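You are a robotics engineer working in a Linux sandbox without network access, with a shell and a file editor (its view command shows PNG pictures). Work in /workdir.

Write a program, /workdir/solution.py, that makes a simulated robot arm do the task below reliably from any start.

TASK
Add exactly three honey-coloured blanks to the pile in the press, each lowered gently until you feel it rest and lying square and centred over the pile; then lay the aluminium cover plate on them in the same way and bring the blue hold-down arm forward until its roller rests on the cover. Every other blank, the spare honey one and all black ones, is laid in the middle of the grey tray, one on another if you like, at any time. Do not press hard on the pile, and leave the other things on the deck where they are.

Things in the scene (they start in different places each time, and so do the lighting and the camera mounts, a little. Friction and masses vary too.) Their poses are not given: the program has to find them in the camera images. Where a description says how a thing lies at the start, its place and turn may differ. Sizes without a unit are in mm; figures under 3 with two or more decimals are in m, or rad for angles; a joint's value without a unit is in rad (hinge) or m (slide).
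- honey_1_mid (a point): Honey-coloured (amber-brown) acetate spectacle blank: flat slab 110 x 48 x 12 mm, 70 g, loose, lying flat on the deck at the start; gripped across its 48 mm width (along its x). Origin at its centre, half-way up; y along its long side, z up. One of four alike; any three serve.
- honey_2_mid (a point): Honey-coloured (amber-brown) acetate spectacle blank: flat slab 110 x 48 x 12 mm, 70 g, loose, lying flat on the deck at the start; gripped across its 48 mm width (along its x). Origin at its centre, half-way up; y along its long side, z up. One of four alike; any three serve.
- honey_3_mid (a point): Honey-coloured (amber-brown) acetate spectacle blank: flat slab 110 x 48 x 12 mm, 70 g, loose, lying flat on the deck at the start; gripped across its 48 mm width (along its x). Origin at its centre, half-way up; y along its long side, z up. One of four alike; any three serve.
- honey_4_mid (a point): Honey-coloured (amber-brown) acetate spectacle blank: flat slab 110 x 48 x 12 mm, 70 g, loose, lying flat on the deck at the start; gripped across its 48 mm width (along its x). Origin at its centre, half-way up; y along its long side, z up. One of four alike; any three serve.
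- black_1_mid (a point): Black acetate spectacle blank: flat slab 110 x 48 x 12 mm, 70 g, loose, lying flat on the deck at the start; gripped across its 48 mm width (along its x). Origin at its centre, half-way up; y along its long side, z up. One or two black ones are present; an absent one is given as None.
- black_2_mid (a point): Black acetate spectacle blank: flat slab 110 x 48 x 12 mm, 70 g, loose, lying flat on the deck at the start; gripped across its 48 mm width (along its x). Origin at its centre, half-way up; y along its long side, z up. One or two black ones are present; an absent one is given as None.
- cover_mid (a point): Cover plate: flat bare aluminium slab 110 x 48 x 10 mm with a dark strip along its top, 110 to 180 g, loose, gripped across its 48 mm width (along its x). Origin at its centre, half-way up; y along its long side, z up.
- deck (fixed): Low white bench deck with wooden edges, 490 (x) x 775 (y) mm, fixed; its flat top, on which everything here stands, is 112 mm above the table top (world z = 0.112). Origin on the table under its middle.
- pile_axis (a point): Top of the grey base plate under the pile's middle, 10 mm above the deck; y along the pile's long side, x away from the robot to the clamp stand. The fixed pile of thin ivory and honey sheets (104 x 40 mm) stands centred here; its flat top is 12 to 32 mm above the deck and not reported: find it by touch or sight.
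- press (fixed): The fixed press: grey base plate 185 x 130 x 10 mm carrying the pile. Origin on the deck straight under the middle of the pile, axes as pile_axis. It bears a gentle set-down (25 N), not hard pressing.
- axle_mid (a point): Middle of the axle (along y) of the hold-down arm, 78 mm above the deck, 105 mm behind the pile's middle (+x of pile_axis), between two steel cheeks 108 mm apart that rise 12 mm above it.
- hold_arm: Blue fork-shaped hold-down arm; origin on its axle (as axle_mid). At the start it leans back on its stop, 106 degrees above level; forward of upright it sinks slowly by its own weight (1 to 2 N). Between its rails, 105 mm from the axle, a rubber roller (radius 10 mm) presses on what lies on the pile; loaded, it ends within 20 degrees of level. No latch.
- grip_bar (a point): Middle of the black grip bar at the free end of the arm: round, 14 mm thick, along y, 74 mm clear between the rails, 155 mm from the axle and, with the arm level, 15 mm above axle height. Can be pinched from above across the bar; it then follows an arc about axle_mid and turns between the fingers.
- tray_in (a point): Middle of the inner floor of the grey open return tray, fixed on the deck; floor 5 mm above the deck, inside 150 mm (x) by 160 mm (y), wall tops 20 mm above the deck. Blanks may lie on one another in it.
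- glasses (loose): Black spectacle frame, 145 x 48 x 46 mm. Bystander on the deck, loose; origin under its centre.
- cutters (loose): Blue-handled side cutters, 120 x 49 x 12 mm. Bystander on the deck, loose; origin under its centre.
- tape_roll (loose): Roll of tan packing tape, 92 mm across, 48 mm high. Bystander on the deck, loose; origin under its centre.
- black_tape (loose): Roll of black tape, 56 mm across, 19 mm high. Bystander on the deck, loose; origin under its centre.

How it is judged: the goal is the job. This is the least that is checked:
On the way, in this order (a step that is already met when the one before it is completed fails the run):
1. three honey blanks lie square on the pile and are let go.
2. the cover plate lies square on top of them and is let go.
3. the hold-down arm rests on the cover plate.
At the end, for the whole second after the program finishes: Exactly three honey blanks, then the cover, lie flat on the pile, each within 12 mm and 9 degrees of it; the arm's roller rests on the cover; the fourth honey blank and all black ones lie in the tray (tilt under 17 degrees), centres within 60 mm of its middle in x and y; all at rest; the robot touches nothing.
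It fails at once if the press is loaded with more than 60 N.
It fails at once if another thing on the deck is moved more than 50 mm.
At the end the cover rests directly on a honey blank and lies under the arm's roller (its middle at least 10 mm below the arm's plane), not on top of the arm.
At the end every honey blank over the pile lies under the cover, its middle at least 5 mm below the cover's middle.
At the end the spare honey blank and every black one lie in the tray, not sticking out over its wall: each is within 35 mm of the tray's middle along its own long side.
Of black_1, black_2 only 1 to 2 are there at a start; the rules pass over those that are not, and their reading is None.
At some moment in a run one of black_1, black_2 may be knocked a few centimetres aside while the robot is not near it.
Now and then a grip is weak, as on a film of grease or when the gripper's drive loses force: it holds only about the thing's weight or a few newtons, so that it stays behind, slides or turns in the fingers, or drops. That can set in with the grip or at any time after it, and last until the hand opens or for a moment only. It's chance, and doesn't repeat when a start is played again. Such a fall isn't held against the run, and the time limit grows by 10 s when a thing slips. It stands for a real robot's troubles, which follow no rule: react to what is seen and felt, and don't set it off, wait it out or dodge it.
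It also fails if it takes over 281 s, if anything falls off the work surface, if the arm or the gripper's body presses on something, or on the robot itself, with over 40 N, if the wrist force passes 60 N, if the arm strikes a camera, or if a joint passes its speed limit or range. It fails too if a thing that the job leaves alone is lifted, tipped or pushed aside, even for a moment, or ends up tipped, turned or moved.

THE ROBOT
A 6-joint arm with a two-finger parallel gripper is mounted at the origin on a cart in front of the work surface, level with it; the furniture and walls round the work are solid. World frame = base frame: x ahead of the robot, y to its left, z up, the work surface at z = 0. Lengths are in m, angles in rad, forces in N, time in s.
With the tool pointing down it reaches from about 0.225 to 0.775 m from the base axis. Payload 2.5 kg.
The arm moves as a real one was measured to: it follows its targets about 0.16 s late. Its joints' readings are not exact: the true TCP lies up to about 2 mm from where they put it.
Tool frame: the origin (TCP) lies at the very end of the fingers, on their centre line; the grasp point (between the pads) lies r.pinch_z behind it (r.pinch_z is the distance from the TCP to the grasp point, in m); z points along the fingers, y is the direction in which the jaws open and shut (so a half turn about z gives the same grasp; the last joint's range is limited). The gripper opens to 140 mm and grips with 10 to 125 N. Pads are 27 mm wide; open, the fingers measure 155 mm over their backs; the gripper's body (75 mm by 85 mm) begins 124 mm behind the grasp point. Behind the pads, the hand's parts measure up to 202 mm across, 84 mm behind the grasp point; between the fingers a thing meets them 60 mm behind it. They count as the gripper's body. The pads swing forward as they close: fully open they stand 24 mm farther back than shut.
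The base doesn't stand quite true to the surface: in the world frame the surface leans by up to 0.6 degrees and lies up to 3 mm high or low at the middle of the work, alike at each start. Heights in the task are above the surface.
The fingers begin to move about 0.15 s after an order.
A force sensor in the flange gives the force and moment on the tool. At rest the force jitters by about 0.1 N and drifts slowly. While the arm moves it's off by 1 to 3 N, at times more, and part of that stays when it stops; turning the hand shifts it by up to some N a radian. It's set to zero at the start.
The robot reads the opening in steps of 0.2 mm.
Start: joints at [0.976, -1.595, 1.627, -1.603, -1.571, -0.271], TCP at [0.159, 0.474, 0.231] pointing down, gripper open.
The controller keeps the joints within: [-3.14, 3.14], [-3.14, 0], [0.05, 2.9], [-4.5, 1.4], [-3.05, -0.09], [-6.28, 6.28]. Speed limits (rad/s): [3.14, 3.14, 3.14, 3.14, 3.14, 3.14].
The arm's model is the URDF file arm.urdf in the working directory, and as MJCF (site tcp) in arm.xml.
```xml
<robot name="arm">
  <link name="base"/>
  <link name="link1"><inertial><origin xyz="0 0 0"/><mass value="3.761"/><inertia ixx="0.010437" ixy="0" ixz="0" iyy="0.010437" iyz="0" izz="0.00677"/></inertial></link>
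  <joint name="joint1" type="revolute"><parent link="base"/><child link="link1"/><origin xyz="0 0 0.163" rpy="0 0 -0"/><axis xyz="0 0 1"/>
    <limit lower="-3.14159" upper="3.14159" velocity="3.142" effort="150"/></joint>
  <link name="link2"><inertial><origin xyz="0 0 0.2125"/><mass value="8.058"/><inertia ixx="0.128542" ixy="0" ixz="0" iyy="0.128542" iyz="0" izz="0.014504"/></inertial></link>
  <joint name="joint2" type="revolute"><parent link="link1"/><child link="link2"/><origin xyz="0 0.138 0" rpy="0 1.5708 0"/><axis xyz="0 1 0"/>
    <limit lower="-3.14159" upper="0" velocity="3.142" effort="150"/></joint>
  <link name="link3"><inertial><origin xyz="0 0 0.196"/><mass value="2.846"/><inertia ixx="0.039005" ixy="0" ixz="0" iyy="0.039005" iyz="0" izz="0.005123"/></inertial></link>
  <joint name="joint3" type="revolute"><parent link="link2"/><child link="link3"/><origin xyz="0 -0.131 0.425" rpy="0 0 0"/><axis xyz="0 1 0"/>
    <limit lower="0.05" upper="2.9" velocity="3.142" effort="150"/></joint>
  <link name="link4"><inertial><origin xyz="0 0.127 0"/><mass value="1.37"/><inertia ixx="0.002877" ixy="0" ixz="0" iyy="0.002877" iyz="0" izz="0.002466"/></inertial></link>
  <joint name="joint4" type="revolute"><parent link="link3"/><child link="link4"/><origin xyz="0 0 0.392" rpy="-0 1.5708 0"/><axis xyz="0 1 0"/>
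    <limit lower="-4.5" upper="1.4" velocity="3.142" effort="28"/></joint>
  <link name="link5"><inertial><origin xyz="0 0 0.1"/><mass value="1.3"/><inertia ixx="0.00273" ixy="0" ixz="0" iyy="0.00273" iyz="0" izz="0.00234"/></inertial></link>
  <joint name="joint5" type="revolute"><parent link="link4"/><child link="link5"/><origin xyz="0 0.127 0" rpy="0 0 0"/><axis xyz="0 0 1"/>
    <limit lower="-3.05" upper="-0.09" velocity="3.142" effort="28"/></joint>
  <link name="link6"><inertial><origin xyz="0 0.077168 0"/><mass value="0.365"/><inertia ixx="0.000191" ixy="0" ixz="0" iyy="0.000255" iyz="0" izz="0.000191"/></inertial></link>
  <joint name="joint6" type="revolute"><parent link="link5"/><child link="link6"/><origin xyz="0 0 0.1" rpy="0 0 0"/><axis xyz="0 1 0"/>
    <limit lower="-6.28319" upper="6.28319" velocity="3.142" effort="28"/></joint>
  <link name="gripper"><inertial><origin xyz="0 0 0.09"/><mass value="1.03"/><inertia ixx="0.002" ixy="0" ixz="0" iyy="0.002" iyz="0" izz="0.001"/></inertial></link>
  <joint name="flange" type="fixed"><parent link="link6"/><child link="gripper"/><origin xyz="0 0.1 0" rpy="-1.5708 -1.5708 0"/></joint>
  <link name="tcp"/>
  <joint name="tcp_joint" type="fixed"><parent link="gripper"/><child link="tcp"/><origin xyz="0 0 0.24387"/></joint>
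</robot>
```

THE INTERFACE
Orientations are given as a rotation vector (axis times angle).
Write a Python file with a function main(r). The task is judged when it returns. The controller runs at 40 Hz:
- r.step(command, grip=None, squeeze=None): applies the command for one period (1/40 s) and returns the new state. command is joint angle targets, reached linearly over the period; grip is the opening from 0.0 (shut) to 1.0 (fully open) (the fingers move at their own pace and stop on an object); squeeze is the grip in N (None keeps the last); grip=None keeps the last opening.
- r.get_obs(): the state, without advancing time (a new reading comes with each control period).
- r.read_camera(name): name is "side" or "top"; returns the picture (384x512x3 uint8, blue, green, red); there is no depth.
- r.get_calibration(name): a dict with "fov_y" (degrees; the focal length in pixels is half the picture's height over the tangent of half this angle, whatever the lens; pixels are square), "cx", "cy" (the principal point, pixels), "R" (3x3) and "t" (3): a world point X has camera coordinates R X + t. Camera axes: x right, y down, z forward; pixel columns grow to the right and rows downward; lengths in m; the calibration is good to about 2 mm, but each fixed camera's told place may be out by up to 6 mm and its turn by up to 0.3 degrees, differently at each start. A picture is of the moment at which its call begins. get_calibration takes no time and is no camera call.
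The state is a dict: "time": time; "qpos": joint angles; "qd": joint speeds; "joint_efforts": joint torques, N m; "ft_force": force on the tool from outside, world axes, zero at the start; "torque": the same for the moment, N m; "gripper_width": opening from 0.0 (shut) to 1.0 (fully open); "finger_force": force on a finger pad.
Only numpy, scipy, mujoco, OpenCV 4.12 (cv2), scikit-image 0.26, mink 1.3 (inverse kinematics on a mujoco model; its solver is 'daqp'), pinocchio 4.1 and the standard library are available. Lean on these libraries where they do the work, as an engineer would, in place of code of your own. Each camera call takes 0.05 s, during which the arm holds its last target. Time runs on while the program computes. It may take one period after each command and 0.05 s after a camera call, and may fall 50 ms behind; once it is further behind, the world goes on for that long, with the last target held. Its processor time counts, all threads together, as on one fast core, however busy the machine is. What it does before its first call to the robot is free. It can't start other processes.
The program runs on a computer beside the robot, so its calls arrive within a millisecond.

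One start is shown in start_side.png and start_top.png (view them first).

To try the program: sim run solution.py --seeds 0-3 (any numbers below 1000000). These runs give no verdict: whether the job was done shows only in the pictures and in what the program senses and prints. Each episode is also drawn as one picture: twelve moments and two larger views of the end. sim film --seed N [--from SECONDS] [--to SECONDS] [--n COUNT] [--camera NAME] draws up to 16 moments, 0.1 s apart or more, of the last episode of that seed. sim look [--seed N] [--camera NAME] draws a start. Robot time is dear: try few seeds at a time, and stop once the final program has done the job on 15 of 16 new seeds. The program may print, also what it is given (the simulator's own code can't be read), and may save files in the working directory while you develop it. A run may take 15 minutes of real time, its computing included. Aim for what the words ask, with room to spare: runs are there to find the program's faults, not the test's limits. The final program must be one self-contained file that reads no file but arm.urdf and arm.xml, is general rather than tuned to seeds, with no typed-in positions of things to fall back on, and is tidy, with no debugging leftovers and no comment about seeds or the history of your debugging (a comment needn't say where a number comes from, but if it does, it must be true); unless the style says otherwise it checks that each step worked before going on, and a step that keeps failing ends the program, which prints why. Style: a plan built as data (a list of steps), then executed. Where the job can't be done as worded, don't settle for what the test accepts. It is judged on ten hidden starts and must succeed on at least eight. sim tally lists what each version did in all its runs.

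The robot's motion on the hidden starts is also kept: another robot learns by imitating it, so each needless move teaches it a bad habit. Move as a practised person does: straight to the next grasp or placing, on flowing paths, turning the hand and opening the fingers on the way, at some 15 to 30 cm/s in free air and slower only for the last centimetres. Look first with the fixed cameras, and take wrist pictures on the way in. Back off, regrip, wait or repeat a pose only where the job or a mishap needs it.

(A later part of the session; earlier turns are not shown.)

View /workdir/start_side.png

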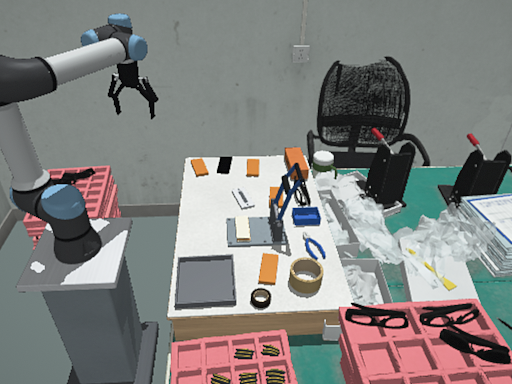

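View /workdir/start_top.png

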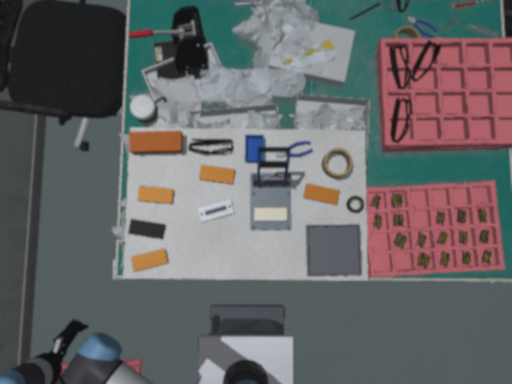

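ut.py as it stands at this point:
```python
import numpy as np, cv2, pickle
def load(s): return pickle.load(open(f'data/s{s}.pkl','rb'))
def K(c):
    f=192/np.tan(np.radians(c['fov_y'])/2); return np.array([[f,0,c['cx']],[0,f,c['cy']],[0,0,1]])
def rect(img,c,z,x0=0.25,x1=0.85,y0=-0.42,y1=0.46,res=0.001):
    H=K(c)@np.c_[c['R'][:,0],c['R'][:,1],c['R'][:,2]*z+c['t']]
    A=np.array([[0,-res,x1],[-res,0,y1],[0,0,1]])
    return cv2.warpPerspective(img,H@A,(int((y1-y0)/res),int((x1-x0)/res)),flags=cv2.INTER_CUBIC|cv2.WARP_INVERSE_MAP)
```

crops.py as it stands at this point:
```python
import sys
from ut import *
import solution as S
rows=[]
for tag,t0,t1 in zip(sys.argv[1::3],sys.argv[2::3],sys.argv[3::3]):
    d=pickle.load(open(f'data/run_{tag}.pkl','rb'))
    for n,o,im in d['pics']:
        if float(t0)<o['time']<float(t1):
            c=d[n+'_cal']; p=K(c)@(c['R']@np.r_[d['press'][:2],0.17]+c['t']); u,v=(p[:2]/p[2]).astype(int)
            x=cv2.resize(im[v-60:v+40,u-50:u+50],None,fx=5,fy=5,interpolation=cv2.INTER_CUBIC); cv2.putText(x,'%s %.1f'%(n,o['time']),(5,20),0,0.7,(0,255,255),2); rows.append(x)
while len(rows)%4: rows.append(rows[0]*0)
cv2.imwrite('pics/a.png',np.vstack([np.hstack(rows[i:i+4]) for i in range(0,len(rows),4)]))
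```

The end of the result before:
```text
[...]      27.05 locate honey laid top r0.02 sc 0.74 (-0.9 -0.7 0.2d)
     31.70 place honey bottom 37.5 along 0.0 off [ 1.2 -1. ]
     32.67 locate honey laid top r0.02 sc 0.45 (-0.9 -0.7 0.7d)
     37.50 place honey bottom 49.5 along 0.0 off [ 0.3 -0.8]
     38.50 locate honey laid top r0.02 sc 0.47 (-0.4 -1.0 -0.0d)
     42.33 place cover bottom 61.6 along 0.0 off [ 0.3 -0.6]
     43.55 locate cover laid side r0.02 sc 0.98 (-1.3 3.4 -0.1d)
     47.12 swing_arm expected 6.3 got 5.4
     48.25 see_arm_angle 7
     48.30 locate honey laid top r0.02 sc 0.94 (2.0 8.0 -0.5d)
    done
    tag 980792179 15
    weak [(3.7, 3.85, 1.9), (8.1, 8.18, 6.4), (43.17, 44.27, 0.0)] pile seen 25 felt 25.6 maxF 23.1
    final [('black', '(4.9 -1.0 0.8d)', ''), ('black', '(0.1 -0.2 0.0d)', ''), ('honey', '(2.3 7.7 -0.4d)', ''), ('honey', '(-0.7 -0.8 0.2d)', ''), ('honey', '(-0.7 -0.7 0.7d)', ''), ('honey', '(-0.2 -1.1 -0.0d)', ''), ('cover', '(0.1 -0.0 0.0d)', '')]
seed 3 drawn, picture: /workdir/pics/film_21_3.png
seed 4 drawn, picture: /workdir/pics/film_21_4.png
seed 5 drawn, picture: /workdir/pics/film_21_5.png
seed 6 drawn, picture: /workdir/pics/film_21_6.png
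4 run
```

```bash
cd /workdir; cat > lg.py <<'E'
import pickle,numpy as np,sys
np.set_printoptions(precision=4,suppress=True,linewidth=200)
a=sys.argv[1:]
for tag,t0,t1,k in zip(a[::4],a[1::4],a[2::4],a[3::4]):
  L=pickle.load(open(f'data/run_{tag}.pkl','rb'))['log']
  for l in L[(L[:,0]>float(t0))&(L[:,0]<float(t1))][::int(k)]: print('%.3f'%l[0],l[[3,7]],l[9:15].round(2),l[15:].round(1))
  print()
E
python3 lg.py 981970580 6.7 8.2 3 984838002 15.9 16.3 2 984838002 18.3 19.4 2 980151359 46.3 47.1 1 980792179 46.6 47.3 1
python3 - <<'E'
import pickle,numpy as np,glob
for t in ('981970580','980151359','984838002','980792179'):
  L=pickle.load(open(f'/workdir/data/run_{t}.pkl','rb'))['log']
  i=np.flatnonzero((L[1:-1,11]>7)&(L[1:-1,11]>=L[2:,11])&(L[1:-1,11]>L[:-2,11]))+1
  print([(round(float(L[k,0]),1),int(L[k,11])) for k in i])
from ut import *
rows=[]
for t in ('981970580','984838002','980792179'):
  d=pickle.load(open(f'/workdir/data/run_{t}.pkl','rb'))
  ps=[p for p in d['pics'] if p[0]=='top' and p[1]['time']>14]; ps=[ps[int(i)] for i in np.linspace(0,len(ps)-1,7)]+[d['pics'][-1]]
  r=[]
  for n,o,im in ps:
    c=d[n+'_cal']; p=K(c)@(c['R']@np.r_[d['tray'][:2],0.13]+c['t']); u,v=(p[:2]/p[2]).astype(int)
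    x=cv2.resize(im[v-35:v+35,u-35:u+35],None,fx=3.5,fy=3.5,interpolation=cv2.INTER_CUBIC); cv2.putText(x,'%.1f'%o['time'],(5,20),0,0.7,(0,255,255),2); r.append(x)
  rows.append(np.hstack(r))
cv2.imwrite('pics/a.png',np.vstack(rows))
E
```

View /workdir/pics/a.png

```text
6.717 [0.0115 0.0127] [-0.73  0.94  8.28  0.2   0.19 -0.  ] [45.7 30.9]
6.792 [0.0108 0.0126] [-1.32  2.2  13.01  0.56  0.57 -0.  ] [45.7 31.2]
6.867 [0.0102 0.012 ] [-0.35  0.08  0.41 -0.05 -0.02  0.  ] [46.3 25.3]
6.942 [0.0095 0.011 ] [-0.58  0.13  0.37  0.   -0.08  0.01] [47.6  5.8]
7.017 [0.0088 0.0102] [-0.3  -0.1   0.79  0.01 -0.1   0.  ] [47.6  5.4]
7.092 [0.0081 0.0095] [ 0.16 -0.4   0.75  0.01 -0.11  0.  ] [47.6  5.4]
7.167 [0.0075 0.0089] [-0.19 -0.3   0.4   0.   -0.09  0.01] [47.6  5.4]
7.242 [0.0068 0.0082] [ 0.44 -0.08  0.33 -0.   -0.1   0.02] [47.6  5.4]
7.317 [0.0061 0.0075] [-0.48  0.11  0.18 -0.   -0.09 -0.02] [47.6  5.4]
7.392 [0.0054 0.0068] [-0.38 -0.02  0.51  0.   -0.1   0.01] [47.6  5.4]
7.467 [0.0048 0.0062] [-0.29  0.23  0.25  0.01 -0.08 -0.  ] [47.6  5.4]
7.542 [0.0041 0.0055] [ 0.02  0.03  0.59 -0.01 -0.09  0.02] [47.6  5.4]
7.617 [0.0034 0.0048] [-0.14 -0.09  0.6  -0.01 -0.07 -0.  ] [47.6  5.4]
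7.692 [0.0027 0.0041] [-0.28  0.03  0.35 -0.   -0.08 -0.01] [47.6  5.4]
7.767 [0.0021 0.0035] [-0.83  0.74  5.56  0.24  0.35 -0.01] [47.8  8.3]
7.842 [0.0014 0.0033] [-1.02  0.68 12.32  0.28  0.53 -0.  ] [48.   7.4]
7.917 [0.0007 0.0032] [-1.42  0.7  19.59  0.36  0.8  -0.02] [48.2 10. ]
7.992 [0.0031 0.0031] [-0.31  1.71 25.07  0.56  0.55 -0.04] [49.  12.6]
8.067 [0.0031 0.0034] [-1.81  0.68 14.45  0.09  1.05  0.03] [47.6 15.1]
8.142 [0.0031 0.0035] [ 0.66 -3.98  5.03 -1.32 -0.31  0.11] [47.4 13.1]

15.908 [0.0015 0.0019] [-0.99 -0.32  3.51 -0.04  0.22 -0.01] [46.5 25.5]
15.958 [0.0024 0.0019] [-0.92 -0.41  3.41 -0.06  0.18 -0.02] [46.5 25.5]
16.008 [0.005  0.0019] [-0.72 -0.52 -0.18 -0.03  0.09  0.03] [46.5 25. ]
16.058 [0.0094 0.0024] [-0.87 -0.87 -0.95 -0.03  0.06 -0.01] [46.5 25.1]
16.108 [0.0155 0.0039] [-0.82 -0.38 -1.46 -0.03  0.04 -0.01] [47.6  5.6]
16.158 [0.0234 0.007 ] [-0.41 -1.31 -1.87 -0.06  0.01  0.01] [47.6  4.5]
16.208 [0.0324 0.0116] [-0.21 -0.95 -1.98 -0.03 -0.01  0.01] [45.7 30.8]
16.258 [0.0402 0.0178] [ 0.47 -0.75 -1.73 -0.04 -0.06  0.01] [45.7 30.8]

18.308 [0.0606 0.0676] [-1.74 -0.38 -0.16 -0.13  0.02 -0.02] [45.7 30.8]
18.358 [0.0555 0.0657] [-1.17 -0.49 -0.2  -0.12 -0.04 -0.02] [45.7 30.8]
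18.408 [0.0492 0.0628] [-0.17 -1.55  0.78 -0.17 -0.06 -0.01] [45.7 30.8]
18.458 [0.0439 0.0587] [ 0.44 -1.22  0.47 -0.16 -0.06 -0.02] [45.7 30.8]
18.508 [0.0397 0.0538] [ 0.05 -2.43 -0.63 -0.15  0.01 -0.01] [45.7 30.8]
18.558 [0.0368 0.0488] [ 0.21 -0.91 -1.01 -0.09  0.04 -0.01] [45.7 30.8]
18.608 [0.0353 0.0444] [-0.73 -1.14 -0.46 -0.11  0.09 -0.  ] [45.7 30.8]
18.658 [0.0346 0.0408] [-0.97 -1.45 -1.36 -0.09  0.07  0.  ] [45.7 30.8]
18.708 [0.0341 0.0381] [-0.23 -0.41 -0.85 -0.07  0.05  0.01] [45.7 30.8]
18.758 [0.0337 0.0364] [-0.47 -1.55 -0.55 -0.09  0.03  0.01] [45.7 30.8]
18.808 [0.0359 0.0358] [-3.42  1.25 18.9   0.67  1.43  0.02] [45.7 32.3]
18.858 [0.0359 0.0359] [-3.57  1.   16.26  0.55  1.31 -0.  ] [45.7 32.1]
18.908 [0.0356 0.036 ] [-1.81 -0.35  9.12  0.06  0.55 -0.  ] [45.7 31.5]
18.958 [0.0352 0.036 ] [-1.08 -0.39  6.31 -0.06  0.28 -0.  ] [45.7 31.3]
19.008 [0.0347 0.036 ] [-1.47 -0.79  8.12 -0.01  0.36 -0.  ] [45.7 31.4]
19.058 [0.0343 0.0359] [-2.58  0.42 11.87  0.29  0.81 -0.01] [45.7 31.7]
19.108 [0.0338 0.0359] [-3.47  1.11 16.8   0.65  1.41  0.  ] [45.7 32.1]
19.158 [0.0358 0.0358] [-4.52  1.79 21.36  0.74  1.63 -0.01] [45.7 32.4]
19.208 [0.0358 0.0358] [-3.76  1.25 17.07  0.51  1.3  -0.01] [45.7 32.1]
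19.258 [0.0358 0.036 ] [-1.5  -1.05  8.98 -0.04  0.44 -0.01] [45.7 31.5]
19.308 [0.0358 0.0361] [-0.26 -1.51  5.57 -0.31 -0.05 -0.  ] [45.7 31.2]

46.317 [0.1126 0.1247] [ 1.67 -0.73 -0.54  0.05 -0.48 -0.07] [13.   9.8]
46.342 [0.111  0.1225] [ 1.39 -0.77 -0.52  0.07 -0.56 -0.07] [13.   9.8]
46.367 [0.1095 0.1205] [ 2.06 -0.68 -0.35  0.05 -0.66 -0.07] [13.   9.7]
46.392 [0.1082 0.1185] [ 2.85 -0.64 -0.58  0.04 -0.75 -0.06] [13.   9.7]
46.417 [0.1069 0.1166] [ 3.03 -0.29 -1.2   0.06 -0.8  -0.08] [13.   9.7]
46.442 [0.1058 0.1148] [ 2.53 -0.08 -1.77  0.06 -0.91 -0.08] [13.   9.7]
46.467 [0.1048 0.1132] [ 3.49  0.3  -0.97  0.06 -1.04 -0.07] [13.   9.7]
46.492 [0.1039 0.1116] [ 4.18 -0.19 -0.98  0.06 -1.14 -0.06] [13.   9.7]
46.517 [0.1031 0.1101] [ 4.32  0.04 -1.56  0.06 -1.21 -0.07] [13.   9.7]
46.542 [0.1025 0.1088] [ 4.47 -0.35 -1.15  0.06 -1.26 -0.08] [13.   9.7]
46.567 [0.1019 0.1076] [ 4.47 -0.42 -1.13  0.05 -1.28 -0.08] [13.   9.7]
46.592 [0.1015 0.1065] [ 4.87  0.05 -1.58  0.07 -1.42 -0.07] [13.   9.7]
46.617 [0.1013 0.1055] [ 4.81 -0.14 -1.26  0.07 -1.38 -0.07] [13.   9.7]
46.642 [0.101  0.1046] [ 4.79 -0.16 -1.88  0.05 -1.46 -0.06] [13.   9.7]
46.667 [0.1007 0.1039] [ 5.19  0.   -1.1   0.04 -1.5  -0.08] [13.   9.7]
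46.692 [0.1005 0.1032] [ 5.16  0.06 -1.49  0.07 -1.49 -0.06] [13.   9.7]
46.717 [0.1002 0.1027] [ 5.31  0.44 -0.81  0.08 -1.49 -0.07] [13.   9.7]
46.742 [0.0999 0.1022] [ 4.82  0.52 -1.07  0.05 -1.54 -0.06] [13.   9.7]
46.767 [0.0997 0.1018] [ 5.11 -0.04 -1.46  0.04 -1.5  -0.08] [13.   9.7]
46.792 [0.0994 0.1014] [ 5.49 -0.04 -1.48  0.03 -1.54 -0.06] [13.   9.7]
46.817 [0.0991 0.101 ] [ 4.67  0.31  4.11  0.14 -1.26 -0.07] [13.  10.2]
46.842 [0.101  0.1009] [ 3.15  0.45  9.25  0.37 -0.63 -0.09] [13.  10.4]
46.867 [0.101  0.1008] [ 2.52  1.29 11.16  0.44 -0.43 -0.06] [13.  10.5]
46.892 [0.101  0.1009] [ 3.09  1.03  8.76  0.31 -0.77 -0.07] [13.  10.3]
46.917 [0.101 0.101] [ 4.46  0.66  5.    0.2  -1.2  -0.06] [13.  10.1]
46.942 [0.101 0.101] [ 5.34 -0.31  2.89  0.13 -1.52 -0.08] [13. 10.]
46.967 [0.101  0.1011] [ 6.02 -0.22  1.29  0.06 -1.69 -0.08] [13.   9.9]
46.992 [0.101  0.1011] [ 6.38 -0.58  0.29  0.05 -1.84 -0.06] [13.   9.8]
47.017 [0.101  0.1011] [ 1.27 -0.45  0.03  0.02  0.03 -0.01] [17.2  0. ]
47.042 [0.1015 0.101 ] [ 0.85 -0.7  -0.21 -0.02 -0.    0.01] [23.1  0. ]
47.067 [0.102 0.101] [ 1.31 -0.58 -0.06 -0.04 -0.03  0.01] [28.4  0. ]
47.092 [0.1029 0.101 ] [ 1.16 -0.68  0.07 -0.01 -0.03  0.  ] [29.7  0. ]

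46.625 [0.099 0.107] [-1.39  1.5  -0.44  0.4  -0.27 -0.13] [13.2  9.7]
46.650 [0.0982 0.1054] [-1.14  0.97 -0.72  0.39 -0.37 -0.15] [13.2  9.7]
46.675 [0.0975 0.1041] [-0.24  1.41 -0.38  0.43 -0.4  -0.14] [13.2  9.7]
46.700 [0.0969 0.1028] [-0.96  1.88 -0.36  0.44 -0.37 -0.16] [13.2  9.7]
46.725 [0.0964 0.1016] [-0.12  1.75 -0.74  0.41 -0.46 -0.13] [13.2  9.7]
46.750 [0.0961 0.1006] [-0.65  0.85 -0.91  0.41 -0.52 -0.12] [13.2  9.7]
46.775 [0.0959 0.0996] [-0.02  1.24 -0.98  0.41 -0.55 -0.15] [13.2  9.7]
46.800 [0.0956 0.0988] [-0.32  1.19 -0.6   0.42 -0.53 -0.16] [13.2  9.7]
46.825 [0.0953 0.0981] [ 0.23  1.45 -0.7   0.47 -0.64 -0.16] [13.2  9.7]
46.850 [0.0951 0.0976] [-0.02  1.57 -0.61  0.44 -0.62 -0.15] [13.2  9.7]
46.875 [0.0948 0.0971] [ 0.6   1.02 -0.7   0.45 -0.71 -0.13] [13.2  9.7]
46.900 [0.0945 0.0966] [ 1.1   1.48 -1.38  0.42 -0.7  -0.14] [13.2  9.7]
46.925 [0.0943 0.0962] [ 0.76  1.53 -1.15  0.45 -0.75 -0.14] [13.2  9.7]
46.950 [0.094  0.0959] [ 0.37  1.18 -0.71  0.46 -0.63 -0.15] [13.2  9.7]
46.975 [0.0937 0.0955] [ 0.73  1.15 -0.82  0.44 -0.72 -0.14] [13.2  9.7]
47.000 [0.0935 0.0952] [ 0.68  1.18 -0.77  0.46 -0.72 -0.15] [13.2  9.7]
47.025 [0.0932 0.0949] [ 0.38  0.98 -0.83  0.46 -0.72 -0.13] [13.2  9.7]
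47.050 [0.0929 0.0946] [ 0.4   1.38 -0.76  0.47 -0.69 -0.15] [13.2  9.7]
47.075 [0.0927 0.0943] [ 0.98  2.01 -0.65  0.48 -0.73 -0.13] [13.2  9.7]
47.100 [0.0924 0.0941] [-0.55  1.95  4.62  0.56 -0.32 -0.16] [13.2 10. ]
47.125 [0.0941 0.094 ] [-1.25  2.28  7.65  0.76 -0.03 -0.14] [13.2 10.3]
47.150 [0.0941 0.0939] [-1.65  2.18  8.12  0.74  0.06 -0.16] [13.2 10.4]
47.175 [0.0941 0.0939] [-0.74  2.68  6.94  0.71 -0.19 -0.17] [13.2 10.2]
47.200 [0.0941 0.094 ] [ 0.12  1.92  4.51  0.61 -0.52 -0.15] [13.2 10.1]
47.225 [0.0941 0.094 ] [ 1.23  2.01  2.64  0.53 -0.8  -0.17] [13.2 10. ]
47.250 [0.0941 0.0941] [ 1.69  1.66  0.79  0.48 -1.   -0.16] [13.2  9.9]
47.275 [0.0941 0.0941] [ 2.29  1.8   0.17  0.45 -1.13 -0.15] [13.2  9.9]

[(3.4, 11), (6.6, 28), (6.8, 15), (8.0, 25), (12.7, 9), (15.6, 11), (18.6, 12), (20.9, 12), (23.4, 12), (26.0, 9), (28.7, 10), (31.9, 16), (35.1, 11), (40.1, 9)]
[(3.9, 11), (6.7, 9), (10.3, 9), (13.9, 11), (16.8, 12), (19.8, 10), (23.0, 11), (25.8, 11), (28.5, 12), (31.2, 11), (34.0, 12), (36.8, 10), (39.4, 17), (42.0, 10), (46.9, 11)]
[(3.5, 11), (6.4, 11), (9.4, 11), (12.5, 9), (15.8, 12), (18.8, 20), (19.2, 22), (22.4, 11), (27.0, 13), (29.6, 11), (32.2, 14), (35.0, 10), (37.9, 13), (40.7, 16), (43.5, 11), (48.6, 15)]
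[(3.5, 11), (5.8, 12), (9.0, 14), (11.9, 11), (14.9, 11), (17.1, 12), (19.4, 12), (22.6, 9), (25.8, 10), (28.6, 12), (31.5, 11), (34.3, 9), (37.3, 11), (39.6, 23), (42.1, 9), (47.1, 8)]
```

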